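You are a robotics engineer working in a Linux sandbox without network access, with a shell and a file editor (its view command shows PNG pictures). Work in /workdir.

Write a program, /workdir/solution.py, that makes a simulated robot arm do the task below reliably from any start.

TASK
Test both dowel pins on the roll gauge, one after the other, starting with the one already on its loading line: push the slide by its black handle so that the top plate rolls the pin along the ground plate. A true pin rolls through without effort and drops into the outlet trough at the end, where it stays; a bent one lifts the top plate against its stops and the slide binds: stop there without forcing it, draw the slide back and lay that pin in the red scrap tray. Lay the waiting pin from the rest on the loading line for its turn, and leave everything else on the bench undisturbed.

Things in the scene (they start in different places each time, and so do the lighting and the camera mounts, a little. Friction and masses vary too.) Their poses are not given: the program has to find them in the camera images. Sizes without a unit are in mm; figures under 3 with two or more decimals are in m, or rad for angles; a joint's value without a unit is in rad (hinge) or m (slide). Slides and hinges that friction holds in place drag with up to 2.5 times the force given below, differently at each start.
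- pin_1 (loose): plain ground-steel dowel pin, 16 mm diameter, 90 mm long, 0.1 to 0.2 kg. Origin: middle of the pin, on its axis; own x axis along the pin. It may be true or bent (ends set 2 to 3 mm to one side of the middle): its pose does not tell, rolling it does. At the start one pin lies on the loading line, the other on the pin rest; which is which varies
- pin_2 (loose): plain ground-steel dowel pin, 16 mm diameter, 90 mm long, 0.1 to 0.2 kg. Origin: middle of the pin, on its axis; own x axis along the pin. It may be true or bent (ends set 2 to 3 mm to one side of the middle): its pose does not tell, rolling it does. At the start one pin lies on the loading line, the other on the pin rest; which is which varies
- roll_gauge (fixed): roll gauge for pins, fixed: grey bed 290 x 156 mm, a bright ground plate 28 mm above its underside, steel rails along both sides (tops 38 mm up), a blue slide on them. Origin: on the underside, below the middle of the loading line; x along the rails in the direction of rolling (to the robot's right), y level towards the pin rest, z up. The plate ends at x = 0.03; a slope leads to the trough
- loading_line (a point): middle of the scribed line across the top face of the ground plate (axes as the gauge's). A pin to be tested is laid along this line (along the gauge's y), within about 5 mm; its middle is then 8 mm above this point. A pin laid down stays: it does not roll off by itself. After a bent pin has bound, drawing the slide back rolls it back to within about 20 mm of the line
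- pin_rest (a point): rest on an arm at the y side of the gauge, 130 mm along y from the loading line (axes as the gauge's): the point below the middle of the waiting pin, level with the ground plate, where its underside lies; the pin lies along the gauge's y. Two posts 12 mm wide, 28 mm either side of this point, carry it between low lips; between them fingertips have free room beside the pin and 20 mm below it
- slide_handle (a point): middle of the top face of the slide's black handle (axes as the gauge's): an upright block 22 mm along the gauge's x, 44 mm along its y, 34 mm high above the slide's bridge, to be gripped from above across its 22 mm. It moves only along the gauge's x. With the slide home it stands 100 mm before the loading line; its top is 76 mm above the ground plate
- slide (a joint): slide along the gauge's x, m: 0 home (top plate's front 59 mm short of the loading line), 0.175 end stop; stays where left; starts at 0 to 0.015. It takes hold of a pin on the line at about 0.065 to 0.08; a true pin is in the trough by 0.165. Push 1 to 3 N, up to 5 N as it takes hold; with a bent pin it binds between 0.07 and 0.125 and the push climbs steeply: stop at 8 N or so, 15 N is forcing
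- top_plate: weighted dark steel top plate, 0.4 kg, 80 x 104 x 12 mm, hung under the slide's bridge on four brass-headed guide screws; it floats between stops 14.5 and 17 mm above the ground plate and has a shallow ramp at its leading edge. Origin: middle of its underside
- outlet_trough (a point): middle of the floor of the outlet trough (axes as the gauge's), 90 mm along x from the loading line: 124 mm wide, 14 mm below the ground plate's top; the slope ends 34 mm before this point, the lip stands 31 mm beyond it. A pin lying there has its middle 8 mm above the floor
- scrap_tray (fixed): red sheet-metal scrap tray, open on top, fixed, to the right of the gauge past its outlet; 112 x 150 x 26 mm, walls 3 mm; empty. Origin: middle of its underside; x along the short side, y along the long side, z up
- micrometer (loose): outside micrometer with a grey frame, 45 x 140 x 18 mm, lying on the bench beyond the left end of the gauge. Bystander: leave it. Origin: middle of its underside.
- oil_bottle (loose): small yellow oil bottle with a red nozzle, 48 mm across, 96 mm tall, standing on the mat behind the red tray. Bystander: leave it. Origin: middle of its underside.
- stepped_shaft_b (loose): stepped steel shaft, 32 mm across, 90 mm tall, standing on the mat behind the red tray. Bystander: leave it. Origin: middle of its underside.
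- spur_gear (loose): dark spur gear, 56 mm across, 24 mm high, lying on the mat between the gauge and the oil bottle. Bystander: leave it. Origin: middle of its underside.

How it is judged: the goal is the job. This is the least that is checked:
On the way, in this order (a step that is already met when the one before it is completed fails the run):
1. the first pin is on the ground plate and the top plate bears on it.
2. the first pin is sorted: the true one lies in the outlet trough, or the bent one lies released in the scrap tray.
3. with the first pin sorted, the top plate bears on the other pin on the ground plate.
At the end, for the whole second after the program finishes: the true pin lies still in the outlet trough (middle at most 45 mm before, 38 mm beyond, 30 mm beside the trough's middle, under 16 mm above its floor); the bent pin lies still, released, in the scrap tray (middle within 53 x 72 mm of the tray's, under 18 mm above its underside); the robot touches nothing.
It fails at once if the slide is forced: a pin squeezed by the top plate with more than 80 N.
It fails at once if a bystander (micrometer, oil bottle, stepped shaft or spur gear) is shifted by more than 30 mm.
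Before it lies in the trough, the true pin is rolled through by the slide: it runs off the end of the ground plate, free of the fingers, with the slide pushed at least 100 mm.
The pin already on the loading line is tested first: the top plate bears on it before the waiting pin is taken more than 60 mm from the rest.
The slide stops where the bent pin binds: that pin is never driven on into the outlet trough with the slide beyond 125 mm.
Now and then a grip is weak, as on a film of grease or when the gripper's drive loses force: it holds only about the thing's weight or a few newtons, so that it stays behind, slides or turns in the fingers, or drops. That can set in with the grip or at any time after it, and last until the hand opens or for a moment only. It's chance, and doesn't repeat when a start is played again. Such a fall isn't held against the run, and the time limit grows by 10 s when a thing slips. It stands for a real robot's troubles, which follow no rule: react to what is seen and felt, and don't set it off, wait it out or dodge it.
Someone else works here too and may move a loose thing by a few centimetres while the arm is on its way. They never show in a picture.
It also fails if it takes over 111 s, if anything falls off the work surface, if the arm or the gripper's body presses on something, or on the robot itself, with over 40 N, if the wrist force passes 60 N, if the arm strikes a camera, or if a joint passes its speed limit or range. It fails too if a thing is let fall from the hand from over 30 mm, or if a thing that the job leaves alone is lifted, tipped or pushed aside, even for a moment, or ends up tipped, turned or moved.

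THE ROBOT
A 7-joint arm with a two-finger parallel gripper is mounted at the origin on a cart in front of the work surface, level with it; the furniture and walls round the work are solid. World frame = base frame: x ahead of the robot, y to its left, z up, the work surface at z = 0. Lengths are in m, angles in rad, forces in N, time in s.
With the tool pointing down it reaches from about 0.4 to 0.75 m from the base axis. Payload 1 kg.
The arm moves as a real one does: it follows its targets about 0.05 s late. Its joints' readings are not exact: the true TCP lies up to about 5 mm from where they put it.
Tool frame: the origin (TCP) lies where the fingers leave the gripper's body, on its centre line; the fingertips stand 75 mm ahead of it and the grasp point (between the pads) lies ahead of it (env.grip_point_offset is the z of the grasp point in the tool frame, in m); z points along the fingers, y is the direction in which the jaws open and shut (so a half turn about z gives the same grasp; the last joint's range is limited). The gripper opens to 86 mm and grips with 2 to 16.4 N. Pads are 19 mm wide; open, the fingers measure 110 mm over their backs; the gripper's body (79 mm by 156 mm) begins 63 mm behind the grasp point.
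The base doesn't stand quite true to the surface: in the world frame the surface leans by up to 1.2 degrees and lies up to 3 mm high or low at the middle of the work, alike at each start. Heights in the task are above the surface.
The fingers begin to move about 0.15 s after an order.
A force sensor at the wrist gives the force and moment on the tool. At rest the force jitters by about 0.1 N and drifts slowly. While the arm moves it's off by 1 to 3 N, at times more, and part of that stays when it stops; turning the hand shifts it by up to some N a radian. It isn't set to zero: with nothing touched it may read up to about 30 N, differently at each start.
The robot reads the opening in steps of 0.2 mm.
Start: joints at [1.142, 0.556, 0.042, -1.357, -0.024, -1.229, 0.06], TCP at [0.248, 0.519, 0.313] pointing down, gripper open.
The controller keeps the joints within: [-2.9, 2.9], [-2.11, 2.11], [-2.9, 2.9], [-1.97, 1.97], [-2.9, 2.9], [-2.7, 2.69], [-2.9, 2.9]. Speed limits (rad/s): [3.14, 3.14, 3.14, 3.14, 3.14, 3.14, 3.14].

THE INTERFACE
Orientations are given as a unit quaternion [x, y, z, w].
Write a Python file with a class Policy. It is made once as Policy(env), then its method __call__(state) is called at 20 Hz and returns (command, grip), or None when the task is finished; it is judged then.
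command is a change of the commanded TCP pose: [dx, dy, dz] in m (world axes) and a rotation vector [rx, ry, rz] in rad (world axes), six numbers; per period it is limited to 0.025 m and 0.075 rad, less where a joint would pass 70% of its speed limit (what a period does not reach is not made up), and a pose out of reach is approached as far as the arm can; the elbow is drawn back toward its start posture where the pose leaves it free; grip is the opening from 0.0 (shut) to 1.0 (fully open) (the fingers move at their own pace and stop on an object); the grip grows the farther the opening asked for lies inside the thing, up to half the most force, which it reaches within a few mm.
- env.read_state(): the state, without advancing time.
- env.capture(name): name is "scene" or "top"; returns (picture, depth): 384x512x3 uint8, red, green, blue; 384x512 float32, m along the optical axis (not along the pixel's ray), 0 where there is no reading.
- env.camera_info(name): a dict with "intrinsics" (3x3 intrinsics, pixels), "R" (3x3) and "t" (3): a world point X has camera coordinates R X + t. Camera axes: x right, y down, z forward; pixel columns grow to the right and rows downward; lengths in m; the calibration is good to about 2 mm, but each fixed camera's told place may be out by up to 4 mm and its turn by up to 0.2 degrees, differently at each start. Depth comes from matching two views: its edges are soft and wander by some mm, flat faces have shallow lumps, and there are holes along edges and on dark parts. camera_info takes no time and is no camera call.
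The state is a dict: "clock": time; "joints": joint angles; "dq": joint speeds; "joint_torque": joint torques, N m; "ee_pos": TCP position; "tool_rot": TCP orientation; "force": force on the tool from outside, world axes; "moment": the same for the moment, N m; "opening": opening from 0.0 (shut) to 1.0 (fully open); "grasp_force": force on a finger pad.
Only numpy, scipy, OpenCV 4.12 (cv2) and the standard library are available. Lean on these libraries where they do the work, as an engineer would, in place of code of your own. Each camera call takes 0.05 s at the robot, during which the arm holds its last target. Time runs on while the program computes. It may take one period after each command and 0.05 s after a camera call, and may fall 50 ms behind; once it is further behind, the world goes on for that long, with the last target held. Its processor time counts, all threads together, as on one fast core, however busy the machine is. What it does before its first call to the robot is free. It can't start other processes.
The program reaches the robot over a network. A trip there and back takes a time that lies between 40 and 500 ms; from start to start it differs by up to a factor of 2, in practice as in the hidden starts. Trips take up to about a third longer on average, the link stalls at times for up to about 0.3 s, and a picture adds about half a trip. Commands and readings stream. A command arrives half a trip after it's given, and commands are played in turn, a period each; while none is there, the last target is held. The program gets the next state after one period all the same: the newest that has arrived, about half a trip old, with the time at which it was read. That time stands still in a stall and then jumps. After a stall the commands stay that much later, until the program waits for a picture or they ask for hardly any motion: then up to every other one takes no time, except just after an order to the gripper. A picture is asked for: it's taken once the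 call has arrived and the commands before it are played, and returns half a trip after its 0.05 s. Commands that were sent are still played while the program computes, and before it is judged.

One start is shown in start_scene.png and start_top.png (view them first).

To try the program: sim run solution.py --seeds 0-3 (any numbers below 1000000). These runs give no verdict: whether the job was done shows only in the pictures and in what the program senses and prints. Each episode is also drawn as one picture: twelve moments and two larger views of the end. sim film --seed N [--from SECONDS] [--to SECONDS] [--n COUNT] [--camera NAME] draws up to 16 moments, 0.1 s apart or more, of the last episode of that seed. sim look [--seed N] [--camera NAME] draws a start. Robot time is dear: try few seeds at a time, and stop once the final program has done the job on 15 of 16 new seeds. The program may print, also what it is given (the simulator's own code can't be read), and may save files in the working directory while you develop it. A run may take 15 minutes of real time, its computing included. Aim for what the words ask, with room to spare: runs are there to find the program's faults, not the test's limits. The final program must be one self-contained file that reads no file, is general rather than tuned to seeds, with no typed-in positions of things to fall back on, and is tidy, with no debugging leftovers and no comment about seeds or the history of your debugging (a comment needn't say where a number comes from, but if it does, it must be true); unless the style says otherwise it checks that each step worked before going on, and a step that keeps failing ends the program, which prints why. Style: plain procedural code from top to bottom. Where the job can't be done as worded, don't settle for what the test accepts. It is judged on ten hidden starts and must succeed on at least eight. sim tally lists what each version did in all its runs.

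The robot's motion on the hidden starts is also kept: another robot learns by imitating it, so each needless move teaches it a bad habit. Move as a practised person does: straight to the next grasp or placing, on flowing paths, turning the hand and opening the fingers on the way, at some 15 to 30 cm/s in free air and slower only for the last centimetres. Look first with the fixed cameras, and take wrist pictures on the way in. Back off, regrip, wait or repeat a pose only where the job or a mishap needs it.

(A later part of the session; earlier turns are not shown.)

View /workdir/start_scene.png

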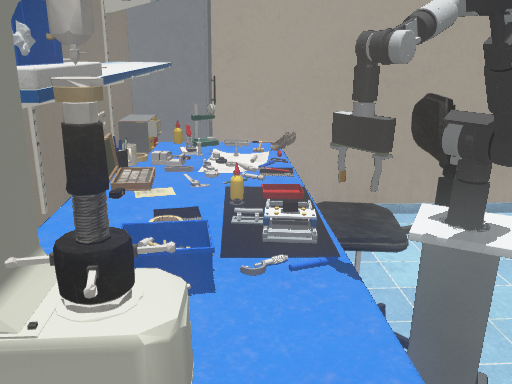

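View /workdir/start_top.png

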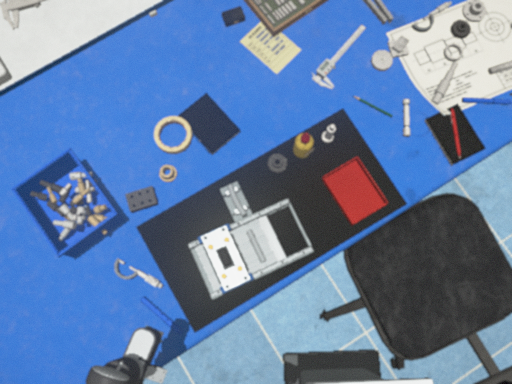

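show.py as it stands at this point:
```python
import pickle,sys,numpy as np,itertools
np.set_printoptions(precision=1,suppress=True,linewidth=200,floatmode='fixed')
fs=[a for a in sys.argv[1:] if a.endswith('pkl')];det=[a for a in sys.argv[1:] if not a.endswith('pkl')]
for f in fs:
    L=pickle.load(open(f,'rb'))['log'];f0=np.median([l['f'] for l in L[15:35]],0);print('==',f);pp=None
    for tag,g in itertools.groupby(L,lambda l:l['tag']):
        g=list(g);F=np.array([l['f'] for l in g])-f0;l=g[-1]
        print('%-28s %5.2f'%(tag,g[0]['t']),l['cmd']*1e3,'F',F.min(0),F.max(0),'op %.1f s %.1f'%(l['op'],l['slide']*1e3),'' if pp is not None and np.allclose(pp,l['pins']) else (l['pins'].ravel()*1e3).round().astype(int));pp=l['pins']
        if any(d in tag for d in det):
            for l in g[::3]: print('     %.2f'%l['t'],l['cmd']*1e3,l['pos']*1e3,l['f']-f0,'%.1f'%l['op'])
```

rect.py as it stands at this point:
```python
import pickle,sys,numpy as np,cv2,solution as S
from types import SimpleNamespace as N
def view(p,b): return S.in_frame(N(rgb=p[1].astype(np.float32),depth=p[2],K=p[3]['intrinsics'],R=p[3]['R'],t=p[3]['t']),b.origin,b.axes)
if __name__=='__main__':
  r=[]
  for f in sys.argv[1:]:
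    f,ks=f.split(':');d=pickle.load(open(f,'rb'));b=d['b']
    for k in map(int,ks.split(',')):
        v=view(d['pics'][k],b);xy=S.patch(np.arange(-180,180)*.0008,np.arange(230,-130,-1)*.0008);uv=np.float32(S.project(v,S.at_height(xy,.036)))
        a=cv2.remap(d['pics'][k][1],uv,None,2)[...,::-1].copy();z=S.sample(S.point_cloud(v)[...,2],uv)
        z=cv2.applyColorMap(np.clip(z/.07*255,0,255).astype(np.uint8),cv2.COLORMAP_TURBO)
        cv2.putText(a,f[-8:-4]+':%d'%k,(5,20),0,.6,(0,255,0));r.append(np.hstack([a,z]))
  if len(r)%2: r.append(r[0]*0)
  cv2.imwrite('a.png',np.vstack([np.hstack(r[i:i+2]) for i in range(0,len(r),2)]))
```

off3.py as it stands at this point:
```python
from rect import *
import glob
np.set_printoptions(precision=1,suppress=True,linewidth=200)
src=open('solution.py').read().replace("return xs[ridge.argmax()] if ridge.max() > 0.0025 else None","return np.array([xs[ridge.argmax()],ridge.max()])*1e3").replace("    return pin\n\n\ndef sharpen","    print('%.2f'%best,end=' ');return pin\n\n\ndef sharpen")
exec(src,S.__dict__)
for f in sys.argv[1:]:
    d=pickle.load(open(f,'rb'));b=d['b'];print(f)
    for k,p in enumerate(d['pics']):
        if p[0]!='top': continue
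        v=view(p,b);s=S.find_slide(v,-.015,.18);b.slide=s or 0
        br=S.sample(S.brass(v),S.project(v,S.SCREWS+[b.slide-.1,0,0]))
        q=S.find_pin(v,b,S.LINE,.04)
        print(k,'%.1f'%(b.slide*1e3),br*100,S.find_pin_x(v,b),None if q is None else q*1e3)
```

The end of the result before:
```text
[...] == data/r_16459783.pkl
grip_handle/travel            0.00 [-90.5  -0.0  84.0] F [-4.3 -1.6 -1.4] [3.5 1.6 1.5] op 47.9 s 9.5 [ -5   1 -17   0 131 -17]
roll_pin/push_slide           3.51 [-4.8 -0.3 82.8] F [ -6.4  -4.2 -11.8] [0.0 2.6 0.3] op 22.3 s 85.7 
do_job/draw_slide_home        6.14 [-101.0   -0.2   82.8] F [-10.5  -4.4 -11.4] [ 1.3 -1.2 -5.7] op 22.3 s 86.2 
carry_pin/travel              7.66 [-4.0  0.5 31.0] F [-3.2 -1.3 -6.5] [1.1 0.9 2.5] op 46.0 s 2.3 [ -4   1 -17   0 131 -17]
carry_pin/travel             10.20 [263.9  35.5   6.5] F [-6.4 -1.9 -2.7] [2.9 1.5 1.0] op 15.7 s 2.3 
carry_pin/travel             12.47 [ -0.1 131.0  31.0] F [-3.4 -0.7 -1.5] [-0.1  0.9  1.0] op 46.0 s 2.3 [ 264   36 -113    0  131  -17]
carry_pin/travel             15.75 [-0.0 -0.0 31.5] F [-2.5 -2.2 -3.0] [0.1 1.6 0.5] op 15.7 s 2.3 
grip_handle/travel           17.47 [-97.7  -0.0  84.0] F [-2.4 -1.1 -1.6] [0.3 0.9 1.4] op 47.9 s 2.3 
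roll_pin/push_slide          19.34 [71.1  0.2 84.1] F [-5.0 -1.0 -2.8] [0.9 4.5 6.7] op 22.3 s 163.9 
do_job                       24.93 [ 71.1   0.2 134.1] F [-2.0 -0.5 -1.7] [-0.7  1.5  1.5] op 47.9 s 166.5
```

View /workdir/pics/film_18_6.png

```bash
cd /workdir; python3 show.py data/r_16455460.pkl push_slide carry_pin draw_slide | sed -n '/^carry_pin.travel  *10/,$p' | cut -c1-130; python3 rect.py data/r_16404042.pkl:2,3,4,5 data/r_16399524.pkl:3,5 data/r_16408984.pkl:4,5;  python3 off3.py data/r_*.pkl | cut -c1-50
```

View /workdir/a.png

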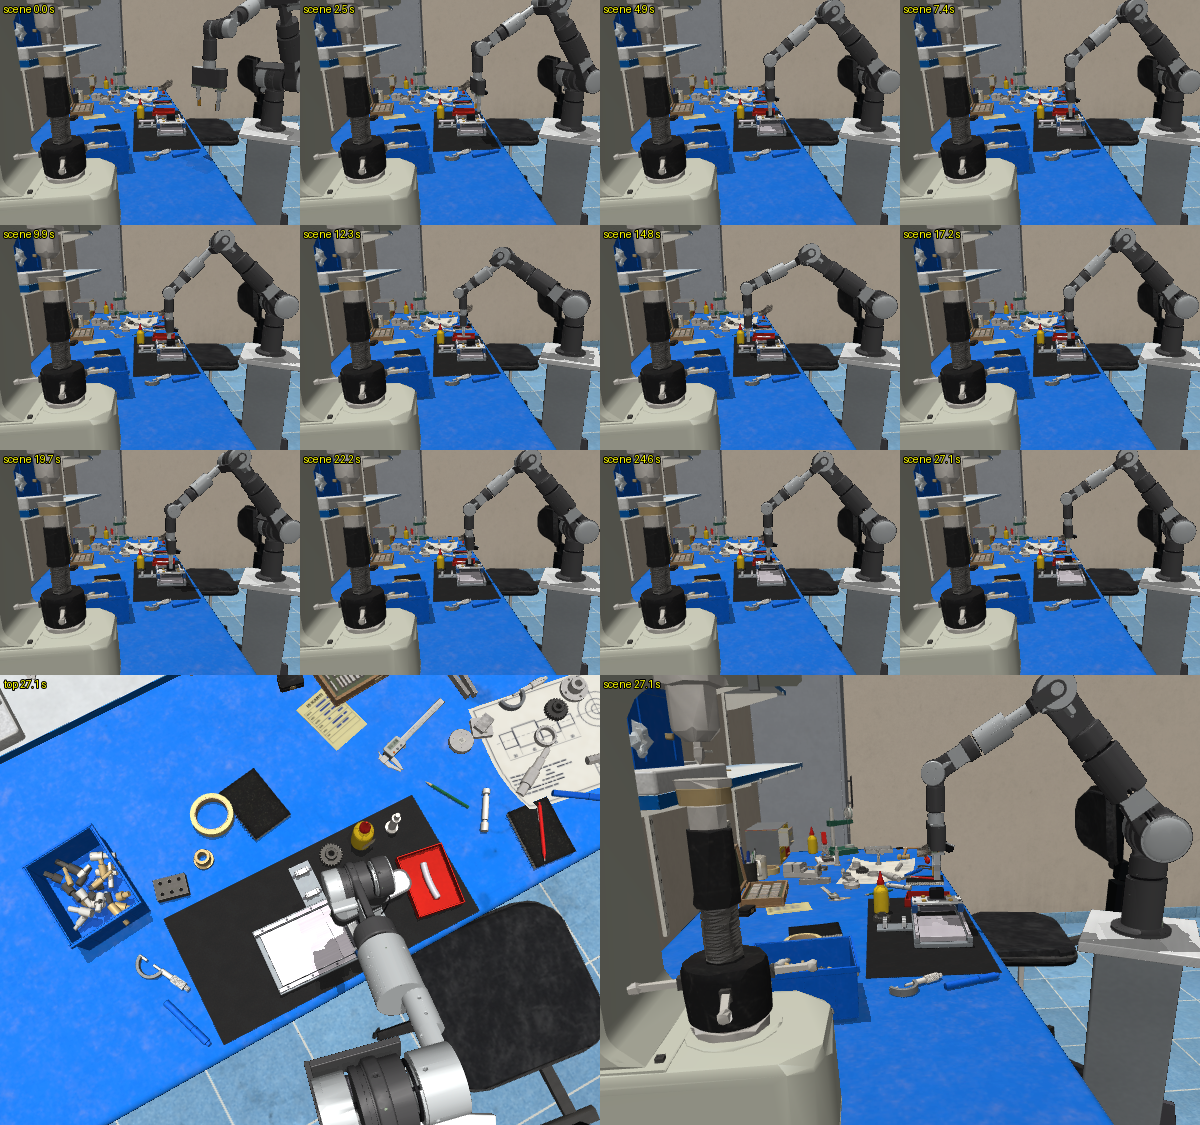

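```text
carry_pin/travel             10.07 [ -0.6 131.5  31.0] F [-2.4 -6.2 -1.0] [2.9 1.7 3.0] op 46.0 s 1.5 [111  -2  17  -1 131 -17]
     10.07 [-101.0   -0.9   85.1] [-89.1   2.2  84.9] [ 1.8 -3.2  3.0] 22.3
     10.83 [-101.0   -0.9   93.8] [-103.1    0.1   85.4] [-0.1  0.0  0.6] 47.9
     11.03 [-98.3   2.7 112.1] [-102.4   -0.8   85.3] [0.0 0.3 0.0] 47.9
     11.15 [-82.5  23.5 118.0] [-102.0   -2.3   87.4] [-0.1  0.1 -0.6] 47.0
     11.30 [-61.0  51.8 109.9] [-101.9   -4.1  103.2] [-0.2 -1.5  0.1] 46.0
     11.37 [-40.2  79.2  95.3] [-101.0    0.4  112.9] [-1.4 -0.4  0.2] 46.0
     11.63 [-20.1 105.8  78.4] [-68.1  33.3 120.9] [ 2.9  0.3 -0.8] 46.0
     11.77 [ -4.3 126.6  59.9] [-78.3  33.1 121.9] [-1.2 -1.1  0.4] 46.0
     11.93 [ -0.6 131.5  46.5] [-59.9  57.4 110.3] [1.0 0.2 0.4] 46.0
     12.07 [ -0.6 131.5  40.2] [-38.4  82.6  94.4] [ 0.2 -0.3 -0.1] 46.0
     12.22 [ -0.6 131.5  35.7] [-19.1 109.2  76.6] [0.6 1.3 0.9] 46.0
     12.37 [ -0.6 131.5  32.0] [ -2.8 127.2  56.6] [ 0.4  0.8 -0.2] 46.0
     12.53 [ -0.6 131.5  31.0] [ -2.6 129.9  44.1] [ 0.1 -0.3 -0.4] 46.0
carry_pin/set_fingers        12.62 [ -0.6 131.5  31.0] F [-0.7 -0.1  0.2] [0.1 0.6 0.5] op 46.0 s 1.5 
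     12.62 [ -0.6 131.5  31.0] [ -3.2 131.8  42.6] [-0.7  0.6  0.5] 46.0
     12.74 [ -0.6 131.5  31.0] [ -1.3 132.5  39.7] [0.1 0.3 0.3] 46.0
     12.87 [ -0.6 131.5  31.0] [ -1.1 133.0  35.8] [-0.5  0.2  0.2] 46.0
carry_pin/travel             13.03 [-0.0  0.0 31.5] F [-1.0 -1.8 -2.8] [1.2 1.6 0.7] op 15.9 s 1.5 
     13.03 [ -0.6 131.5  31.3] [ -0.7 131.7  31.7] [-0.2 -0.2  0.2] 46.0
     13.18 [ -0.6 131.2  39.8] [ -0.4 131.7  31.6] [-0.0 -0.2  0.6] 46.0
     13.33 [ -0.5 119.1  53.6] [ -0.5 131.3  31.2] [-0.0 -0.2  0.5] 36.1
     13.44 [-0.4 85.6 56.0] [ -0.3 131.3  31.1] [ 1.2 -0.0  0.6] 17.3
     13.62 [-0.2 48.1 56.0] [ -0.3 131.3  31.0] [ 0.4 -0.0  0.7] 15.9
     13.78 [-0.1 13.9 53.2] [ -0.8 127.1  36.9] [ 0.2 -0.4 -2.1] 15.9
     13.90 [-0.0  0.4 42.7] [ -1.8 119.1  53.1] [-0.3  1.1 -0.1] 15.9
     14.07 [-0.0 -0.0 35.6] [ 0.8 76.7 55.3] [ 0.5 -0.7 -1.0] 15.9
     14.22 [-0.0  0.0 32.2] [ 0.1 39.8 56.2] [-1.0 -0.7 -0.4] 15.9
     14.36 [-0.0  0.0 31.5] [ 0.5 11.1 54.1] [ 0.7 -1.8 -0.6] 15.9
carry_pin/set_fingers        14.41 [-0.0  0.0 31.5] F [-0.4 -1.3 -2.3] [ 0.3  1.0 -0.1] op 15.9 s 1.5 [111  -2  17   0   0   0]
     14.41 [-0.0  0.0 31.5] [ 0.5  4.8 51.1] [ 0.2 -0.9 -0.1] 15.9
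     14.54 [-0.0  0.0 31.5] [ 0.4  0.9 44.0] [ 0.2 -0.9 -0.8] 15.9
grip_handle/travel           14.72 [-98.5  -0.0  84.0] F [-2.2 -1.0 -1.6] [1.3 0.9 1.7] op 47.9 s 1.5 
grip_handle/set_fingers      16.16 [-98.5  -0.0  84.0] F [-0.9 -0.4 -0.5] [0.7 0.7 1.0] op 47.9 s 1.5 
roll_pin/push_slide          16.58 [-0.1 -0.0 85.0] F [-6.1 -1.4  0.0] [ 0.5  0.6 10.6] op 22.5 s 88.0 
     16.58 [-97.5   0.0  84.0] [-99.1   0.3  84.6] [-0.7 -0.3  0.3] 47.9
     17.33 [-88.5   0.0  83.9] [-98.2   0.0  84.4] [0.1 0.1 0.0] 22.3
     17.47 [-71.5   0.1  83.9] [-98.2   0.0  84.4] [0.3 0.3 0.2] 22.3
     17.62 [-54.0   0.1  84.0] [-97.3   0.0  84.4] [-2.4  0.2  3.0] 22.5
     17.75 [-40.6   0.1  84.3] [-84.3   0.0  84.3] [-2.5 -0.3  7.1] 22.5
     17.85 [-32.0   0.0  84.5] [-68.4  -0.0  84.3] [-0.8 -1.2  7.6] 22.3
     18.06 [-28.1  -0.0  84.8] [-44.9  -0.1  84.2] [-0.6 -1.2  9.4] 22.3
     18.23 [-25.1  -0.1  85.0] [-32.9  -0.2  84.2] [-0.4 -1.2  9.1] 22.3
     18.36 [-22.1  -0.1  85.0] [-28.6  -0.2  84.2] [-0.8 -1.4  8.3] 22.3
     18.52 [-19.1  -0.1  85.1] [-25.9  -0.3  84.2] [-1.4 -0.9  8.2] 22.3
     18.68 [-16.1  -0.1  85.1] [-24.3  -0.3  84.2] [-2.4 -1.1  8.3] 22.3
     18.82 [-13.1  -0.1  85.1] [-21.0  -0.3  84.2] [-2.1 -0.6  8.2] 22.3
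     18.98 [-10.1  -0.1  85.0] [-18.0  -0.4  84.2] [-1.9 -0.7  7.3] 22.3
     19.09 [-7.1 -0.0 85.0] [-15.7  -0.4  84.2] [-1.7 -0.2  6.7] 22.3
     19.27 [-4.1 -0.0 85.0] [-13.6  -0.4  84.2] [-3.2 -0.6  7.3] 22.3
     19.43 [-1.1 -0.0 85.0] [-12.2  -0.4  84.1] [-5.6 -0.4  7.6] 22.5
do_job/draw_slide_home       19.51 [-101.0    0.3   84.8] F [-11.2  -0.4   3.7] [1.6 3.0 8.8] op 22.3 s 88.4 
     19.51 [-9.8 -0.0 85.0] [-11.6  -0.4  84.1] [-7.1 -0.2  7.5] 22.5
     19.68 [-14.4   0.0  85.0] [-10.4  -0.4  84.1] [-9.2 -0.3  8.3] 22.5
     19.83 [-25.6   0.0  85.1] [-9.1 -0.4 84.1] [-11.1  -0.1   8.8] 22.5
     19.98 [-37.6   0.0  85.0] [-11.2  -0.4  84.0] [-1.6  0.4  5.4] 22.5
     20.12 [-49.6   0.1  84.9] [-13.5  -0.4  84.0] [0.5 0.8 4.2] 22.3
     20.27 [-61.6   0.2  84.7] [-24.8  -0.2  84.0] [0.4 1.0 4.4] 22.3
     20.42 [-73.6   0.1  84.7] [-37.8  -0.1  84.0] [0.6 0.4 5.9] 22.3
     20.57 [-85.6   0.1  84.7] [-50.1  -0.1  84.0] [ 1.4 -0.0  6.5] 22.3
     20.73 [-96.6   0.1  84.8] [-62.9  -0.0  84.0] [0.9 1.0 6.9] 22.3
     20.86 [-100.9    0.3   84.8] [-73.3  -0.1  84.0] [1.0 3.0 6.5] 22.3
draw_slide_home/set_fingers  20.98 [-101.0    0.3   84.8] F [1.0 2.8 2.0] [1.5 3.5 4.2] op 22.3 s 88.4 
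     20.98 [-101.0    0.3   84.8] [-82.6  -0.1  84.1] [1.5 2.8 4.2] 22.3
carry_pin/travel             21.07 [ 2.0 -0.0 31.0] F [-1.9 -0.8 -0.6] [2.5 3.9 1.9] op 46.0 s 1.3 [111  -2  17   2   0   0]
     21.07 [-101.0    0.3   85.1] [-90.9  -0.1  84.1] [ 1.2  3.9 -0.4] 22.3
     21.70 [-101.0    0.3   93.8] [-100.9   -1.7   85.1] [ 0.2 -0.6  0.2] 47.7
     21.86 [-96.5   0.3 112.1] [-100.5   -0.7   85.5] [0.6 0.1 0.3] 47.9
     21.99 [-70.5   0.2 118.3] [-101.3   -0.2   86.2] [-0.3  0.0  0.2] 47.0
     22.16 [-38.0   0.1 107.1] [-101.1   -1.3  101.3] [-0.2 -0.7 -0.0] 46.0
     22.27 [-13.0   0.0  80.7] [-95.9   1.1 117.0] [-1.1 -0.8  1.0] 46.0
     22.45 [ 0.4  0.0 56.0] [-68.4   2.6 120.1] [-0.7  1.1  0.8] 46.0
     22.57 [ 2.0 -0.0 44.0] [-35.4   3.7 114.8] [1.6 0.0 1.8] 46.0
     22.75 [ 2.0 -0.0 38.8] [-7.9  3.4 82.8] [ 0.9  0.2 -0.4] 46.0
     22.82 [ 2.0 -0.0 34.4] [ 0.6  3.0 69.1] [ 0.7 -0.2  0.6] 46.0
     23.06 [ 2.0  0.0 31.4] [ 2.7  1.4 45.4] [-0.5 -0.4 -0.2] 46.0
     23.21 [ 2.0 -0.0 31.0] [ 3.3  0.9 39.9] [-0.1  0.4  0.3] 46.0
carry_pin/set_fingers        23.26 [ 2.0 -0.0 31.0] F [-0.5 -0.5 -0.5] [0.1 0.1 0.3] op 46.0 s 1.3 
     23.26 [ 2.0 -0.0 31.0] [ 2.8  0.7 38.1] [ 0.1 -0.1  0.3] 46.0
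     23.37 [ 2.0 -0.0 31.0] [ 3.5  0.1 34.3] [ 0.1 -0.2  0.2] 46.0
     23.54 [ 2.0 -0.0 31.0] [ 3.1 -0.2 31.5] [-0.5 -0.5 -0.1] 46.0
carry_pin/travel             23.64 [342.1  19.6   6.5] F [-1.5 -1.7 -2.1] [2.0 0.9 1.1] op 15.9 s 1.3 
     23.64 [ 2.0 -0.0 31.3] [ 3.5 -0.1 31.6] [-0.1 -0.2  0.0] 46.0
     23.79 [ 3.1  0.1 39.6] [ 3.0 -0.1 31.5] [ 0.1 -0.0 -0.2] 32.0
     23.88 [19.9  1.0 53.2] [ 2.6 -0.1 31.5] [-0.8  0.1  0.2] 17.3
     24.08 [55.4  3.1 56.0] [ 2.2 -0.2 31.5] [ 0.4  0.6 -1.0] 15.9
     24.18 [92.8  5.2 56.0] [ 1.6 -4.8 34.0] [ 0.4 -0.9 -1.7] 15.9
     24.38 [130.2   7.4  55.8] [26.5  1.7 54.8] [-0.2 -0.1  0.8] 15.9
     24.55 [167.6   9.5  54.1] [73.6  4.1 59.8] [ 0.1  0.3 -0.1] 15.9
     24.69 [204.9  11.7  51.5] [108.2   5.5  59.1] [ 0.3 -1.0 -0.5] 15.9
     24.82 [242.3  13.9  48.7] [136.2   7.3  58.9] [-1.5 -0.5 -0.4] 15.9
     25.00 [279.6  16.0  45.8] [181.8   9.7  56.2] [ 0.6  0.0 -1.6] 15.9
     25.15 [314.7  18.0  37.0] [217.9  12.2  53.1] [-0.4 -0.4 -0.9] 15.9
     25.28 [337.9  19.4  20.5] [251.4  14.0  50.5] [ 0.4 -0.2 -0.5] 15.9
     25.43 [342.1  19.6  11.4] [286.5  16.3  47.4] [ 0.7 -0.1 -0.5] 15.9
     25.60 [342.1  19.6   7.5] [326.4  18.3  33.5] [ 1.6  0.0 -0.5] 15.9
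     25.73 [342.1  19.6   6.5] [341.5  16.6  16.9] [ 2.0 -0.8 -1.2] 15.9
carry_pin/set_fingers        25.83 [342.1  19.6   6.5] F [-0.5 -0.7 -1.6] [ 0.8  0.3 -0.8] op 15.9 s 1.3 [ 111   -2   17  342   20
     25.83 [342.1  19.6   6.5] [340.8  17.9  11.4] [ 0.2 -0.7 -1.6] 15.9
     25.98 [342.1  19.6   6.5] [340.5  19.9   9.1] [-0.0 -0.1 -1.0] 15.9
do_job                       26.12 [342.1  19.6  56.5] F [-0.5 -1.2 -1.7] [1.1 0.4 0.6] op 47.9 s 1.3 
data/r_16399524.pkl
1.19 1 8.8 [32.5 33.5 32.5 32.1] 0.002000000000000
0.30 2 11.0 [ 3.2  2.4 18.8  2.6] 0.00400000000000
0.36 3 3.5 [ 2.8  2.9 21.1  2.1] 0.002000000000000
0.30 4 2.5 [32.4 33.8 33.5 34.9] None None
0.30 5 2.5 [ 2.   2.7 22.4  2.4] -0.00199999999999
data/r_16403801.pkl
1.17 1 6.8 [37.2 34.7 34.2 34.5] -0.00599999999999
0.88 2 4.3 [19.   2.7 36.6  1. ] -0.00199999999999
1.18 3 -1.2 [16.4  2.5 37.5  0.7] -0.0039999999999
0.30 4 -0.2 [38.1 39.8 38.4 38.4] None None
1.22 5 -1.2 [12.8  1.9 36.8  1.4] -0.0019999999999
data/r_16404042.pkl
1.09 1 3.0 [34.6 34.8 34.1 35.5] 0.004000000000000
0.30 2 5.5 [ 3.5  3.  19.5  1.5] 0.002000000000000
0.31 3 2.5 [ 2.8  2.3 20.9  2.7] 0.006000000000000
0.30 4 0.0 [35.2 35.6 35.6 33.5] None None
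0.43 5 2.5 [ 2.8  2.2 19.4  1.6] 0.002000000000000
data/r_16408984.pkl
0.87 1 14.8 [35.4 35.3 35.7 35.2] 0.00200000000000
0.45 2 10.3 [ 8.1  0.9 31.5  1.5] 0.00200000000000
0.30 3 1.5 [16.8  0.5 30.   2.5] None None
0.83 4 -0.7 [ 8.2  1.1 29.8  2.2] 0.00200000000000
0.52 5 -0.7 [ 9.1  1.  30.9  2.4] 4.16333634234433
data/r_16455460.pkl
1.24 1 13.0 [36.2 34.9 35.1 35.4] 0.00200000000000
0.55 2 10.5 [37.4  2.5 37.2  1.7] 0.00200000000000
0.30 3 1.5 [35.4  2.9 36.6  1.8] None None
0.71 4 1.5 [34.5  1.8 37.4  2.7] -0.00399999999999
0.83 5 1.3 [34.2  2.1 36.2  4.2] 0.002000000000000
data/r_16459783.pkl
1.34 1 9.3 [38.3 37.  36.9 36.2] -0.00199999999999
0.30 2 0.0 [2.3 2.1 3.4 2.6] -0.00199999999999996 
0.41 3 2.3 [ 2.5  1.8 14.8  1.9] -0.00399999999999
0.30 4 0.5 [39.7 37.  39.2 38.5] None None
0.42 5 3.5 [ 2.4  2.3 15.   2.1] 4.163336342344337
```

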